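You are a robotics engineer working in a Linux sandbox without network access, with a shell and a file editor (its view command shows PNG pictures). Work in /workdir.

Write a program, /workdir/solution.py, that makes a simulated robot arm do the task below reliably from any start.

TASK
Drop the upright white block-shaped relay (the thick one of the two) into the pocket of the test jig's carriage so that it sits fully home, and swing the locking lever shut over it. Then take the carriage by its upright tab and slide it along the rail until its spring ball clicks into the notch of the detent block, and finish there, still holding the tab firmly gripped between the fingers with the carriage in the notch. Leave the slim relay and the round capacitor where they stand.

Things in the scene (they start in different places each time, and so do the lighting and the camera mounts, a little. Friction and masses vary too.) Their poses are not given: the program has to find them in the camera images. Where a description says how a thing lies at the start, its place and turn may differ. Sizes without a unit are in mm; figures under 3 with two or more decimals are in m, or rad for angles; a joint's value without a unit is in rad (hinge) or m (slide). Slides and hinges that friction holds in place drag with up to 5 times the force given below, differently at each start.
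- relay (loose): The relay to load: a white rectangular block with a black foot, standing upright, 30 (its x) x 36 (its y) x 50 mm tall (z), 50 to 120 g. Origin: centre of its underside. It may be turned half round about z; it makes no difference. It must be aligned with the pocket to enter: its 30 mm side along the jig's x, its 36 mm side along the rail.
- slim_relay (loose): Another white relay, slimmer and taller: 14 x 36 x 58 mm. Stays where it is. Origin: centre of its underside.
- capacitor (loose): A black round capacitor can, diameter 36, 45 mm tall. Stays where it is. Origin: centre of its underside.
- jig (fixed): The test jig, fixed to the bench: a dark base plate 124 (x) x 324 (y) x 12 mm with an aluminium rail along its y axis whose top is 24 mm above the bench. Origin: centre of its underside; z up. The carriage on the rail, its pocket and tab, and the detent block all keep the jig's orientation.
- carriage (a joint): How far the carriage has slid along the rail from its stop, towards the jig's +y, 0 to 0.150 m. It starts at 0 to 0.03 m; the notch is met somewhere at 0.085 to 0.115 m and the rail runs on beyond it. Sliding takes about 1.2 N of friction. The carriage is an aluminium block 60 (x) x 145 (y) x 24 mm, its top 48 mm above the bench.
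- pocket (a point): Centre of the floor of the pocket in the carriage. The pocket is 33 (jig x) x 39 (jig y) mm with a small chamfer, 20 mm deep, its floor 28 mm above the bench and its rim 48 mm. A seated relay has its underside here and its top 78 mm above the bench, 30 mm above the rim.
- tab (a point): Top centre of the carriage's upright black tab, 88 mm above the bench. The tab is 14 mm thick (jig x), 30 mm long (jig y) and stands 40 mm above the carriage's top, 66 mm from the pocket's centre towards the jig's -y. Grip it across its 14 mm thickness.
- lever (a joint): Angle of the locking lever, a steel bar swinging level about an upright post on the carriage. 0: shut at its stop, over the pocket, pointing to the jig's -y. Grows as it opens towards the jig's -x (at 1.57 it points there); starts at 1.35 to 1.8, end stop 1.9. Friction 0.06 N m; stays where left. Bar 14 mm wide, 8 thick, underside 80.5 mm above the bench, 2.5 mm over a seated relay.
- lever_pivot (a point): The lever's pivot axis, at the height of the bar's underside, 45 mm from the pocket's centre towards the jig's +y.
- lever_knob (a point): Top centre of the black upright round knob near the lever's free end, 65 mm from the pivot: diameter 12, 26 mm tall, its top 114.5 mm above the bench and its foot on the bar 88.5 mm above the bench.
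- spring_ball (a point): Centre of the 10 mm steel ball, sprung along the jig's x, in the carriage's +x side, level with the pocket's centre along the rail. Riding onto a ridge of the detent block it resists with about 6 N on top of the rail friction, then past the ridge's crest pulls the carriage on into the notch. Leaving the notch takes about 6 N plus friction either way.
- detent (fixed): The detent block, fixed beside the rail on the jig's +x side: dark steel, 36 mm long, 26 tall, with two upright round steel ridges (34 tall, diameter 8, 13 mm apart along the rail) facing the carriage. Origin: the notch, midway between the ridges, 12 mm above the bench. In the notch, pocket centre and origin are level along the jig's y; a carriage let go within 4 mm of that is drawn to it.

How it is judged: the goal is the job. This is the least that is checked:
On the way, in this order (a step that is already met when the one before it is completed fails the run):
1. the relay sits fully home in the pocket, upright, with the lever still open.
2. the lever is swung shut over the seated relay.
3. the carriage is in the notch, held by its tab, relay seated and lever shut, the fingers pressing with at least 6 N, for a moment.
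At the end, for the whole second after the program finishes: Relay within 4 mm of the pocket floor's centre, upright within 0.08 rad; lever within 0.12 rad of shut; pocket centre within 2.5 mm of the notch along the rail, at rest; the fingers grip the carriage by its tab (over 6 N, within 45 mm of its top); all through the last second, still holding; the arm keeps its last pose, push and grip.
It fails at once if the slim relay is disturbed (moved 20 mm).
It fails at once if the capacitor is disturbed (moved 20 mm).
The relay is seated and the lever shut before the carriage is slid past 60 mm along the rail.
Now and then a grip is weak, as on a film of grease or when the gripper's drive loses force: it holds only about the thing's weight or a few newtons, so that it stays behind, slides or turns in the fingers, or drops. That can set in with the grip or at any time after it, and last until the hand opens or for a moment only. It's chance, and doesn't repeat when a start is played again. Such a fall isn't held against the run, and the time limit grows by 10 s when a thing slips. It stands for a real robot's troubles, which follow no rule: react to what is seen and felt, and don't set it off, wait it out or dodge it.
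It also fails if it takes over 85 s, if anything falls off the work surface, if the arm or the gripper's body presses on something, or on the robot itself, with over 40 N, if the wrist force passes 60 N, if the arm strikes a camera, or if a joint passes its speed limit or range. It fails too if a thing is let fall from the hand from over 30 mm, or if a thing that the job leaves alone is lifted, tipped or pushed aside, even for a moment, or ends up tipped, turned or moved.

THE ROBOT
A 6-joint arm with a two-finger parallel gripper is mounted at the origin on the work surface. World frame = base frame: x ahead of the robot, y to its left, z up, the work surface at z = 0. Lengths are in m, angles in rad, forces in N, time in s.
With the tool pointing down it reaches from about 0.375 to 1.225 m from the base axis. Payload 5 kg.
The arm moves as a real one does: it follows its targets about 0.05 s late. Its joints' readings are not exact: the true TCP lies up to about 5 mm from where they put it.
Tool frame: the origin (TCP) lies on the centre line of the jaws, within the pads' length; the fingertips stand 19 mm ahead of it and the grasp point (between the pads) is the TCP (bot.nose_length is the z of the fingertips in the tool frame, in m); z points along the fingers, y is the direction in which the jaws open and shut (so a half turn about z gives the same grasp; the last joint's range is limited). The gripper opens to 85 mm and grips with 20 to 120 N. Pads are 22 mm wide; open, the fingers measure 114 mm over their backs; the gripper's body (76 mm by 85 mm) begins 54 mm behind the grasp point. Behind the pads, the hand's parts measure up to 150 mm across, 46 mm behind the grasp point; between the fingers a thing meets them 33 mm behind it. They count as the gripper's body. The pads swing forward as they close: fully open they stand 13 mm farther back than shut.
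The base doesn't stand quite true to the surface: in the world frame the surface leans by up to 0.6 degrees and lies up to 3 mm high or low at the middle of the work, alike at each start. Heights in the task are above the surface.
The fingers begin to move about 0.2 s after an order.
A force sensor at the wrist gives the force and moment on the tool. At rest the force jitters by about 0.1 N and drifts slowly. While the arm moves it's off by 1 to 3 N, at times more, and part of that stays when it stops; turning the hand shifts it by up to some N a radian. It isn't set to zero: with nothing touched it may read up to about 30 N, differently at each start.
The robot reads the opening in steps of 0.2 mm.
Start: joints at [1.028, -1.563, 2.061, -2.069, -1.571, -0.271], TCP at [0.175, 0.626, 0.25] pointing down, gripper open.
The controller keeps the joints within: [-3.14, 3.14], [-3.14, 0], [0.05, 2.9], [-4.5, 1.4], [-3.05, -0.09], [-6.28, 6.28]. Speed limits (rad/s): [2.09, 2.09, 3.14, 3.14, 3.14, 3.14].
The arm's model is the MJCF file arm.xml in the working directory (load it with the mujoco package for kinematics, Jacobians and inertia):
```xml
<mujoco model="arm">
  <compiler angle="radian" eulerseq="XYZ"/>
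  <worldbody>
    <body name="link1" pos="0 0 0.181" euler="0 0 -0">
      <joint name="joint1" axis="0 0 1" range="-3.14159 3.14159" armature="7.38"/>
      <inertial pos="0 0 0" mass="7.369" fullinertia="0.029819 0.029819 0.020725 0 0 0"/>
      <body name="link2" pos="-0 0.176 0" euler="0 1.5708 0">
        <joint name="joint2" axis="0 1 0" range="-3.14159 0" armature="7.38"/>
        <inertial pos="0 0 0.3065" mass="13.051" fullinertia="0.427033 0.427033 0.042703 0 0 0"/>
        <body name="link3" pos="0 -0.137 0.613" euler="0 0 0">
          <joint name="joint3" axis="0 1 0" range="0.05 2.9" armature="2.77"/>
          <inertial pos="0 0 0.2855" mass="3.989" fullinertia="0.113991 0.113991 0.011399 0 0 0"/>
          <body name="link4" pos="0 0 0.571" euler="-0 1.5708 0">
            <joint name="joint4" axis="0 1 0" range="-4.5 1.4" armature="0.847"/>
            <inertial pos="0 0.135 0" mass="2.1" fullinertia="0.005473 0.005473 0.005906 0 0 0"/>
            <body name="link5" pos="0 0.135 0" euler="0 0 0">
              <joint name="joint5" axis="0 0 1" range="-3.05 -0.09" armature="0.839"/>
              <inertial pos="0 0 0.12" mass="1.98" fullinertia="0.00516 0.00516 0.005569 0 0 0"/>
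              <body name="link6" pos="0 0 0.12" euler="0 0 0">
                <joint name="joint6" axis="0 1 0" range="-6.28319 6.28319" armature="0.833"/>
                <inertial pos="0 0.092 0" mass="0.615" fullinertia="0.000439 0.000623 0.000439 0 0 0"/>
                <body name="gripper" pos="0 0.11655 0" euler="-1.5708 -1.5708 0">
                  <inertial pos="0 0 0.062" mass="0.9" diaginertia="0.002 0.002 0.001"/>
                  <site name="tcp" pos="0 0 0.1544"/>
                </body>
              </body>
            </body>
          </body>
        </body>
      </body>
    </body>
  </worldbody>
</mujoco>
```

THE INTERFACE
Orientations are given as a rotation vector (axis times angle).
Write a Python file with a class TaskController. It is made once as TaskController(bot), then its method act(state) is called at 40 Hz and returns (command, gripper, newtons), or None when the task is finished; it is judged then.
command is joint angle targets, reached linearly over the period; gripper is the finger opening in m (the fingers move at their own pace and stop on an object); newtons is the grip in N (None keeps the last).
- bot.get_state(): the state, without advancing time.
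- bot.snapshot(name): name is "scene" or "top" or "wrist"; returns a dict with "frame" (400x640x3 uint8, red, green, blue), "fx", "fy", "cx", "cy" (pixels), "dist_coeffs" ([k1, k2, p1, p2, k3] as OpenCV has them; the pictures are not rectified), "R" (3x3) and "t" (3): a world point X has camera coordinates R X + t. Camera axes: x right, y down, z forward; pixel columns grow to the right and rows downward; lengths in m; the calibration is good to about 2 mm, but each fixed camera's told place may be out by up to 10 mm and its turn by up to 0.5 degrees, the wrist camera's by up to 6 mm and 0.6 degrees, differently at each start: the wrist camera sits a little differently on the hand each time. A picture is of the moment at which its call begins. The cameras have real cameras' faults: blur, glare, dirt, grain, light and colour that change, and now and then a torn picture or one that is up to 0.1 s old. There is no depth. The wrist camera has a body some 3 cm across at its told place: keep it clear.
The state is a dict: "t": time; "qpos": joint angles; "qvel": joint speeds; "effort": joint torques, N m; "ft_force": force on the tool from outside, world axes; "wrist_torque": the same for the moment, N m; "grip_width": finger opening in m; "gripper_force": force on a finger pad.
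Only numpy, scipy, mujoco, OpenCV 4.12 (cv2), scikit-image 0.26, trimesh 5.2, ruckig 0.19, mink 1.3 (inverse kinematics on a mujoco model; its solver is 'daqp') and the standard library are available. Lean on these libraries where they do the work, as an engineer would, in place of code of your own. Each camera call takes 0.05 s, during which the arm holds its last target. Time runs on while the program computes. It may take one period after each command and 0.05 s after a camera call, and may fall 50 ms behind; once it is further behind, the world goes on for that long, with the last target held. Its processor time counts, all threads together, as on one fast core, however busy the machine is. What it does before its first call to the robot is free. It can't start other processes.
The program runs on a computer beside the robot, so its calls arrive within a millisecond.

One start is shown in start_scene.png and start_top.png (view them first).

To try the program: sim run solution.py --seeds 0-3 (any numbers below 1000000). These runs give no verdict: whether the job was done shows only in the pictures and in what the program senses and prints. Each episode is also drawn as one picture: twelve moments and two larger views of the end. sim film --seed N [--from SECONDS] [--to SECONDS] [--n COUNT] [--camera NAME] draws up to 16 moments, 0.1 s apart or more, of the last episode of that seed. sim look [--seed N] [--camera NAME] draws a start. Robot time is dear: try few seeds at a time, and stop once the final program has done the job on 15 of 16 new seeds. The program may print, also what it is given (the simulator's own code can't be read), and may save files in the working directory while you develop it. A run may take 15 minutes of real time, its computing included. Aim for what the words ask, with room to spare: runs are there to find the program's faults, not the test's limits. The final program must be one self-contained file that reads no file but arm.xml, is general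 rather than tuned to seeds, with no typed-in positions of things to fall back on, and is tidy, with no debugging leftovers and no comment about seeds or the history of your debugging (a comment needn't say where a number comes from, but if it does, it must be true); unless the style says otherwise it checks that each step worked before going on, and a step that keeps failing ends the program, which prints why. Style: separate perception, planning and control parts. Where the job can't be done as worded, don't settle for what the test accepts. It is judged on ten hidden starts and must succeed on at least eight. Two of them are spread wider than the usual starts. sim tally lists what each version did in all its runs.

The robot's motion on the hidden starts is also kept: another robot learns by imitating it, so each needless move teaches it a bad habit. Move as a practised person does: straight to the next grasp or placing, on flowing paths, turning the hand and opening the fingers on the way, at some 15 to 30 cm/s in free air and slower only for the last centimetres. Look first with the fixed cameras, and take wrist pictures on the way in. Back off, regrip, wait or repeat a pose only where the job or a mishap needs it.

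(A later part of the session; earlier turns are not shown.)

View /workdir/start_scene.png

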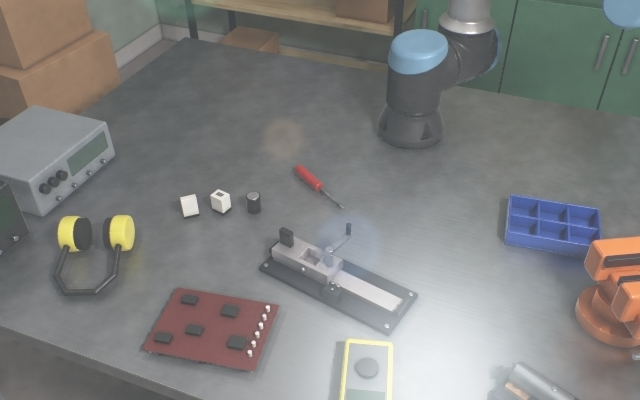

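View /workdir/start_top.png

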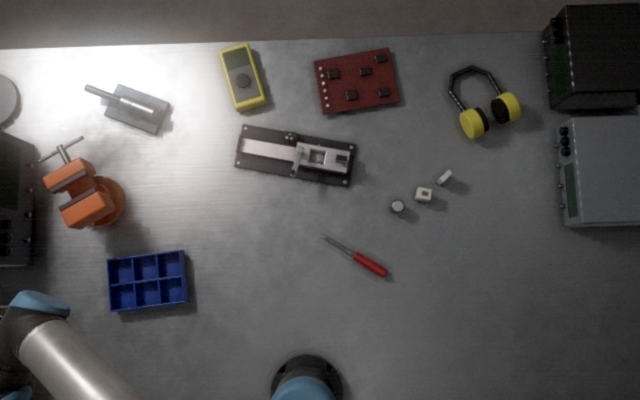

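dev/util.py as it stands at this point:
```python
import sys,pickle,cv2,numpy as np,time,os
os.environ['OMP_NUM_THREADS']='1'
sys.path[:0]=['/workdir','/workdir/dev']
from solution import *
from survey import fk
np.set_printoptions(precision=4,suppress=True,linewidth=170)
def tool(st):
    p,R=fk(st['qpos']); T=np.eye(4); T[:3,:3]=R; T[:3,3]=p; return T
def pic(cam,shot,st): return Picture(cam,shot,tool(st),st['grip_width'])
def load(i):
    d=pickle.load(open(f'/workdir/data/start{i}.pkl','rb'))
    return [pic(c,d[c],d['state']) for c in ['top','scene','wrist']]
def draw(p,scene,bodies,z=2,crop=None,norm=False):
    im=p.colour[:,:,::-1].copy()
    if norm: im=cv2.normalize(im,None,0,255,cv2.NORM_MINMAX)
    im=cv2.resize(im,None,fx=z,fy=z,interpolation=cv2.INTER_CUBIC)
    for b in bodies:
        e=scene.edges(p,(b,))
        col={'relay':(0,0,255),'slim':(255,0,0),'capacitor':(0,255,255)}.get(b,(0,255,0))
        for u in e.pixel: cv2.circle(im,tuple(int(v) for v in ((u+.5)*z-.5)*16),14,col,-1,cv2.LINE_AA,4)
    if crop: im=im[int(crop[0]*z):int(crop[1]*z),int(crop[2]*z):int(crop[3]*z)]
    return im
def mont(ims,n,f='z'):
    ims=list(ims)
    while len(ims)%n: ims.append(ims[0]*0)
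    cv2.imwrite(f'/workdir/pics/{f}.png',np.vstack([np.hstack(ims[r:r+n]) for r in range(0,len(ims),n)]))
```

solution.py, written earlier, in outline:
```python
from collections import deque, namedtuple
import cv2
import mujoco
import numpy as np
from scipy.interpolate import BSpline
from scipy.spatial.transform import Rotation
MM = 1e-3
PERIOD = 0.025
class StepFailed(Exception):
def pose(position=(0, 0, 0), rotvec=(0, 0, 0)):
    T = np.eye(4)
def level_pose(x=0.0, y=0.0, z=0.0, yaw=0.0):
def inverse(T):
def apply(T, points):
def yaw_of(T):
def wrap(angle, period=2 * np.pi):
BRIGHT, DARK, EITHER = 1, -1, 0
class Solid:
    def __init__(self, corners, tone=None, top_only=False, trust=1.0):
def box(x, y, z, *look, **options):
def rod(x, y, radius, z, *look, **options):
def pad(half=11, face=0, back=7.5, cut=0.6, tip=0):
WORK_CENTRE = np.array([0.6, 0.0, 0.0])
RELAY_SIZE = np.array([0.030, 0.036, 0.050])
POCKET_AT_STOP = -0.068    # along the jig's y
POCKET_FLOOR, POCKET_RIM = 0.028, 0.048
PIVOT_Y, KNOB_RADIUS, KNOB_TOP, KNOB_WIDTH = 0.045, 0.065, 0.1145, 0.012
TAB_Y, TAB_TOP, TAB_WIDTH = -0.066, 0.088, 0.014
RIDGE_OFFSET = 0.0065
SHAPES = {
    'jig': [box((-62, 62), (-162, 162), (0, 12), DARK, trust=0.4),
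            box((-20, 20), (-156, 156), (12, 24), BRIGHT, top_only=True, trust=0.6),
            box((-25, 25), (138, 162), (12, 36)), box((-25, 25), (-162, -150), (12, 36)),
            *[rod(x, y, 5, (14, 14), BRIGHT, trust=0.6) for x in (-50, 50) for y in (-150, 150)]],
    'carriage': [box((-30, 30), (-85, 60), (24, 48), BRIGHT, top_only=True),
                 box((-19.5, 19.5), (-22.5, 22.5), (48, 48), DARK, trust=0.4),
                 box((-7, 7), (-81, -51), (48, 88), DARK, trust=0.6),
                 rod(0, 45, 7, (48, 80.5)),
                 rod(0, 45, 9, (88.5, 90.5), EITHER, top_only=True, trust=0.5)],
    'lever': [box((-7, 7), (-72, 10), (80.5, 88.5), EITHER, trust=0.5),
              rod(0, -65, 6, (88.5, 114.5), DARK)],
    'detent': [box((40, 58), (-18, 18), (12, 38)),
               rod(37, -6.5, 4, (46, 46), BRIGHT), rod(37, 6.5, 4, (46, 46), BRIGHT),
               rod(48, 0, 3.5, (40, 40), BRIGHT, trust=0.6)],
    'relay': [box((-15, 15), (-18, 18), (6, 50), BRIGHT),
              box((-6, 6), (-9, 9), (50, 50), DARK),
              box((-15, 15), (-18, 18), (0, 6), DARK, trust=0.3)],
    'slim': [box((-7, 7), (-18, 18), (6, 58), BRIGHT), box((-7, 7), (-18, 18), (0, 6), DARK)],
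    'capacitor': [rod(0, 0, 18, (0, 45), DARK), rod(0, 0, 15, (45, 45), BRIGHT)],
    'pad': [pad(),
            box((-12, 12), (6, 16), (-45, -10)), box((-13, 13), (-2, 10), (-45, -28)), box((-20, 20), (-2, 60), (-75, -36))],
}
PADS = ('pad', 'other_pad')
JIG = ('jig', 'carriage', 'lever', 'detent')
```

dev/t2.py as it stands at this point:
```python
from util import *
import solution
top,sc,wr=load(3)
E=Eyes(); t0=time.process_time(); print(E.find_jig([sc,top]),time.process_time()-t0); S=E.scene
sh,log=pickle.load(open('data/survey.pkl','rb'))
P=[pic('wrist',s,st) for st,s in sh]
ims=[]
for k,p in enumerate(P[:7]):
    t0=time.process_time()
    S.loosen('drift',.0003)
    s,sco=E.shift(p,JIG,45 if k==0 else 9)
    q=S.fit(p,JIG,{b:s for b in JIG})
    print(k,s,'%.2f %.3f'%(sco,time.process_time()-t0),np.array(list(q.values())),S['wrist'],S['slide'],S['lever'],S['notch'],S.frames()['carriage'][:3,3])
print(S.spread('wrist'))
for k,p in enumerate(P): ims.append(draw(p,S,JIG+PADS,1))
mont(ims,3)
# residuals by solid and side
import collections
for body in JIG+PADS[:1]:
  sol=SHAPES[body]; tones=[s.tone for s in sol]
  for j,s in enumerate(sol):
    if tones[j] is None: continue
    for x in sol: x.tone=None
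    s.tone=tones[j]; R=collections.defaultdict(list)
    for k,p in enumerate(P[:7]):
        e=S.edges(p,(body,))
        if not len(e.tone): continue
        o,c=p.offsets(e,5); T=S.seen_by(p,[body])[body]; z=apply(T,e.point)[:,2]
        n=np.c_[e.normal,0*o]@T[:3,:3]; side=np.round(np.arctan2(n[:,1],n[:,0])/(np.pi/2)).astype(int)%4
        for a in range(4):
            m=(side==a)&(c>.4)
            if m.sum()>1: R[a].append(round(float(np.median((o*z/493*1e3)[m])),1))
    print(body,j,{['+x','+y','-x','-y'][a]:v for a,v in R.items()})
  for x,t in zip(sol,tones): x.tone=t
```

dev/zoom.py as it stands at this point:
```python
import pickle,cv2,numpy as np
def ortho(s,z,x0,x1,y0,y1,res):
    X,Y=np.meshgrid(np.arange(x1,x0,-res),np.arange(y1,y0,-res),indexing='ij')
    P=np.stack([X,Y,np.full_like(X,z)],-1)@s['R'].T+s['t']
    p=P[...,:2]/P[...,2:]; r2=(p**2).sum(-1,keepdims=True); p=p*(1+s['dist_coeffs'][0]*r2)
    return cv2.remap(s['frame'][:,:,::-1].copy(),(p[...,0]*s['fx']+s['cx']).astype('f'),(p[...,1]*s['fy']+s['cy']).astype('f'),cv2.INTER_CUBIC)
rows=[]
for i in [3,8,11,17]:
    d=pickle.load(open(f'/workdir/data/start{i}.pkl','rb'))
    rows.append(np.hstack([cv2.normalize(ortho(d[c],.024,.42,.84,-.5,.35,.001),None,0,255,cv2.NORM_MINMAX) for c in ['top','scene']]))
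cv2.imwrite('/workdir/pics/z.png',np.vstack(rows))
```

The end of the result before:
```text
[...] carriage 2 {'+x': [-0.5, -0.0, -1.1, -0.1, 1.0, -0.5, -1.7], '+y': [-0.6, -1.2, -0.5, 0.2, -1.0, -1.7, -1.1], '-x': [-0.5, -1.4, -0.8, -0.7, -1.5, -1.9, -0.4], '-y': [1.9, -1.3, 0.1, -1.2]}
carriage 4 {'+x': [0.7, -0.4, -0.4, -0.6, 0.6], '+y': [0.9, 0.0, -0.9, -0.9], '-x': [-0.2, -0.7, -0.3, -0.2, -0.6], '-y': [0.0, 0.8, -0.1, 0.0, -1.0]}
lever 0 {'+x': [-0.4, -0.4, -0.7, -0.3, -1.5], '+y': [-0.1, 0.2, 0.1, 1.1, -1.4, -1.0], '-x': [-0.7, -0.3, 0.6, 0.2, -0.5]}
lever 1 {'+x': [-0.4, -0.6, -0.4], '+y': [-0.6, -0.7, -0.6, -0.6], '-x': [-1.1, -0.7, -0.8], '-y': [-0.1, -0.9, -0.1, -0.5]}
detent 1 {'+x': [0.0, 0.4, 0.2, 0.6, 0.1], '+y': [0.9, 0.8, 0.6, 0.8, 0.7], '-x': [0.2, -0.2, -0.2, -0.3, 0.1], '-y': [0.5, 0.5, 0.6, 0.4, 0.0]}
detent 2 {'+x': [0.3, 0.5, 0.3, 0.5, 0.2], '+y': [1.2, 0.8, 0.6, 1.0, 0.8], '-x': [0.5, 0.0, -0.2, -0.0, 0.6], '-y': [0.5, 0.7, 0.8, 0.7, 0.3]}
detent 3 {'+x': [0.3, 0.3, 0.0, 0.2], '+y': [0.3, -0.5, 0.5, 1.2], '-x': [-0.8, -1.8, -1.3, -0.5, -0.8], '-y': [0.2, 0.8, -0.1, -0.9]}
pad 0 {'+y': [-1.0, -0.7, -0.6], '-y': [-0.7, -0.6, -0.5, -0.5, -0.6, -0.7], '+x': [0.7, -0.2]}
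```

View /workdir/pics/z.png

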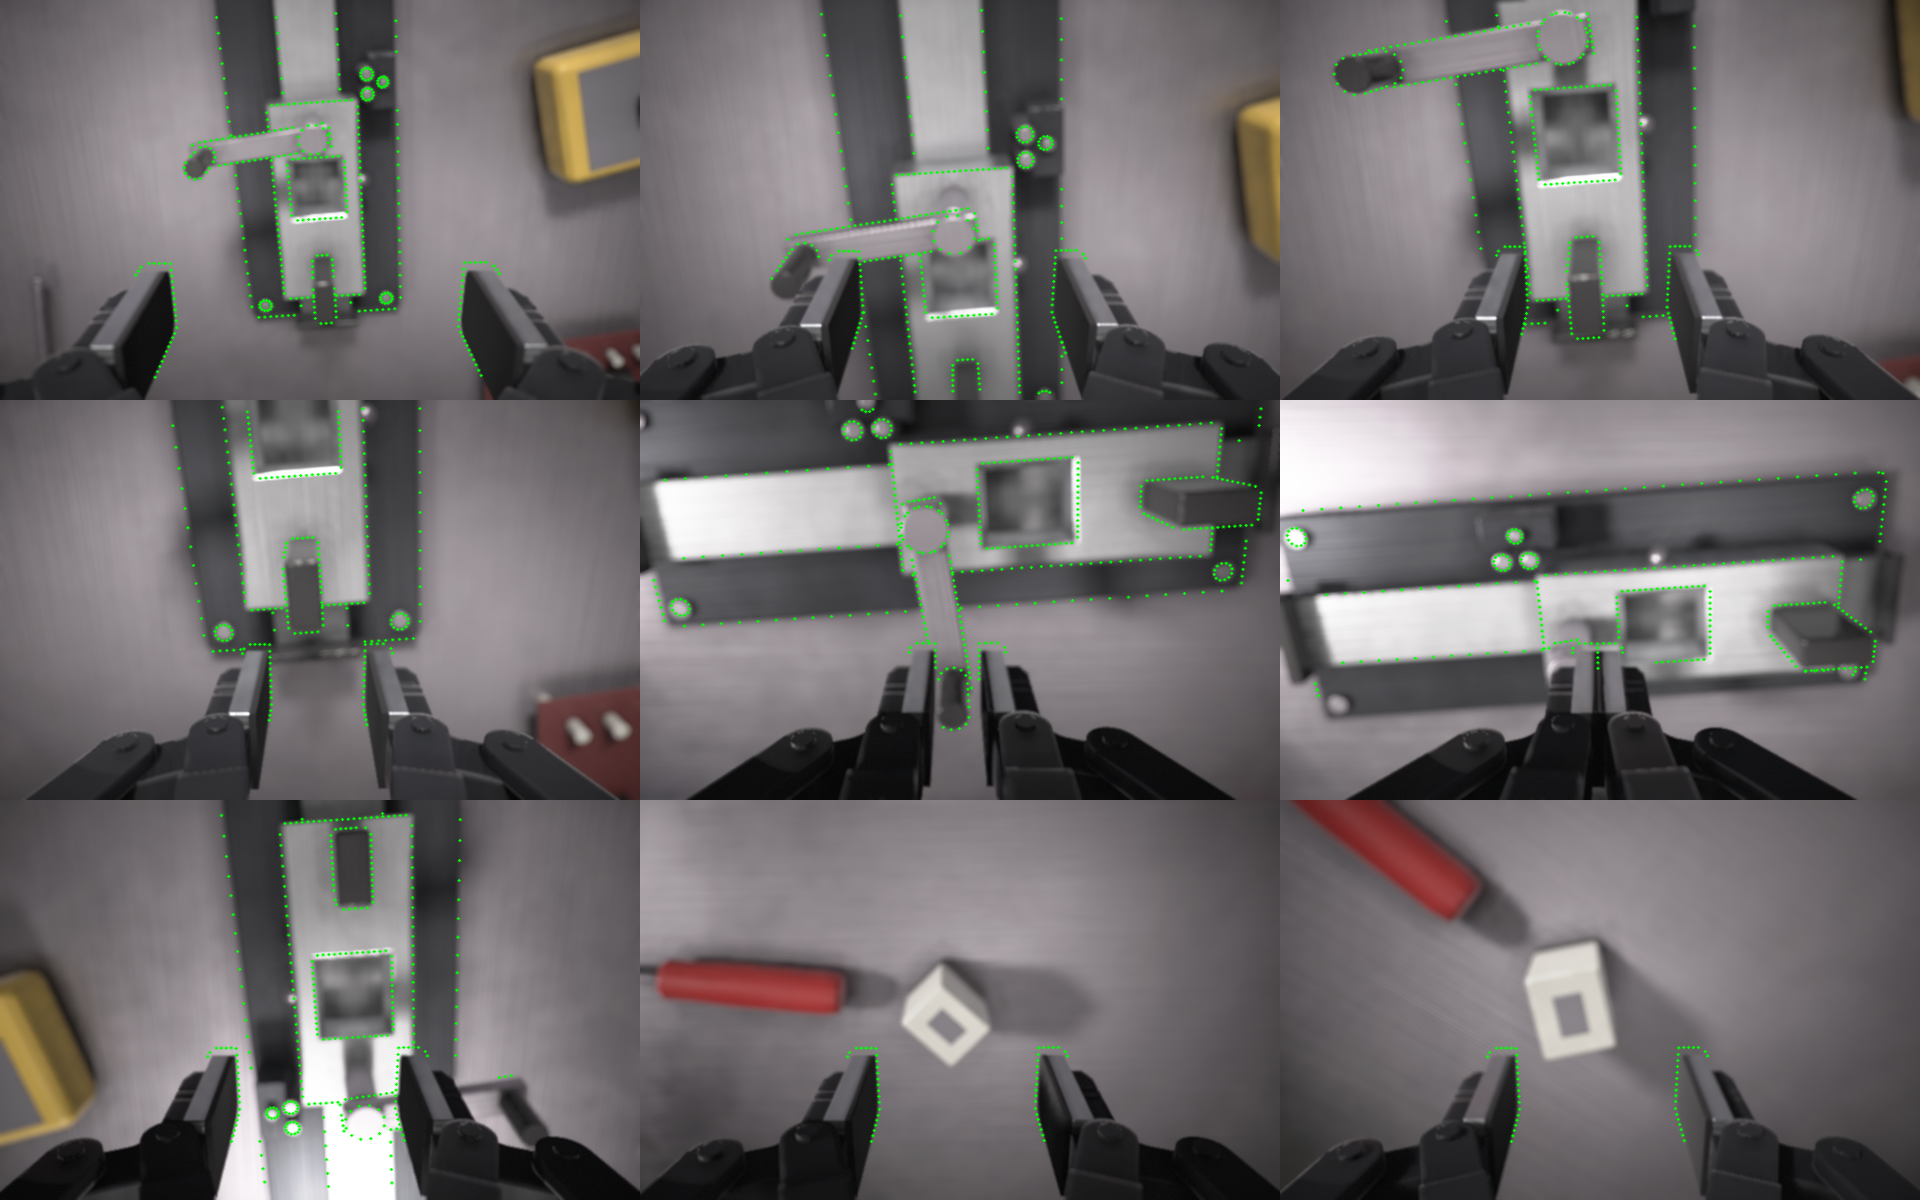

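```bash
cd /workdir; export OMP_NUM_THREADS=1; cat > dev/t3.py <<'E'
from util import *
import solution
from scipy.optimize import least_squares
sh,log=pickle.load(open('data/survey.pkl','rb'))
data=[]
def vch(shot):
    s=dict(shot); s['frame']=np.repeat(s['frame'].max(2,keepdims=True),3,2); return s
items=[(3,st,s) for st,s in [sh[i] for i in (0,2,3,7,8)]]
for i in [0,1,2,3,4,5,7,9,11,12,13,14,15,16]:
    d=pickle.load(open(f'data/start{i}.pkl','rb')); items.append((i,d['state'],vch(d['wrist'])))
th=np.array([11,0,7.5,.6,0.]); cams={}
for it in range(2):
  SHAPES['pad'][0]=pad(*th); data=[]; ims=[]
  for i,st,s in items:
    p=pic('wrist',s,st); E=Eyes(); q=E.calibrate(p); S=E.scene; e=S.edges(p,PADS); o,c=p.offsets(e,4); m=c>.5
    cams[i]=S['wrist']; data.append((i,p,(e.pixel+o[:,None]*e.normal)[m],e.body[m])); ims.append(draw(p,S,PADS,2,(240,400,110,530),True))
  ids=list(cams); S=Scene()
  def res(x):
    c=pad(*x[:4]).corners; r=[]
    for i,p,u,b in data:
        S['wrist']=x[4+6*ids.index(i):][:6]
        for k,T in enumerate(S.seen_by(p,PADS).values()):
            px=p.project(apply(T,c)); h=px[cv2.convexHull(px.astype('f'),returnPoints=False).ravel()]
            d=np.roll(h,-1,0)-h; n=d[:,::-1]*(1,-1); n/=np.linalg.norm(n,axis=1)[:,None]
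            r.append((u[b==k]@n.T-(n*h).sum(1)).max(1))
    r.append((x[4:].reshape(-1,6)/([.004]*3+[.005]*3)).ravel())
    return np.concatenate(r)
  o=least_squares(res,np.r_[th[:4],np.concatenate([cams[i] for i in ids])],loss='cauchy',f_scale=.5,x_scale='jac',max_nfev=15)
  th[:4]=o.x[:4]; print(th,np.median(abs(o.fun))); C=o.x[4:].reshape(-1,6); print(C.mean(0),C.std(0),C[ids.index(3)])
mont(ims[:12],2)
E
python dev/t3.py
```

View /workdir/pics/z.png

```text
[10.705   0.2808  7.0397  2.9807  0.    ] 0.14974642125494597
[-0.0005  0.0017 -0.0005 -0.0007 -0.0006 -0.0009] [0.0023 0.0025 0.0024 0.0008 0.003  0.0034] [ 0.0003  0.0009 -0.0023 -0.0007 -0.0051 -0.0022]
[10.5995  0.2585  7.0714  2.7143  0.    ] 0.11636773435472492
[-0.0006  0.0018 -0.0005 -0.0001  0.0001 -0.0009] [0.0023 0.0025 0.0024 0.0005 0.0017 0.0035] [-0.0001  0.0012 -0.0024  0.0006 -0.0026 -0.0028]
```

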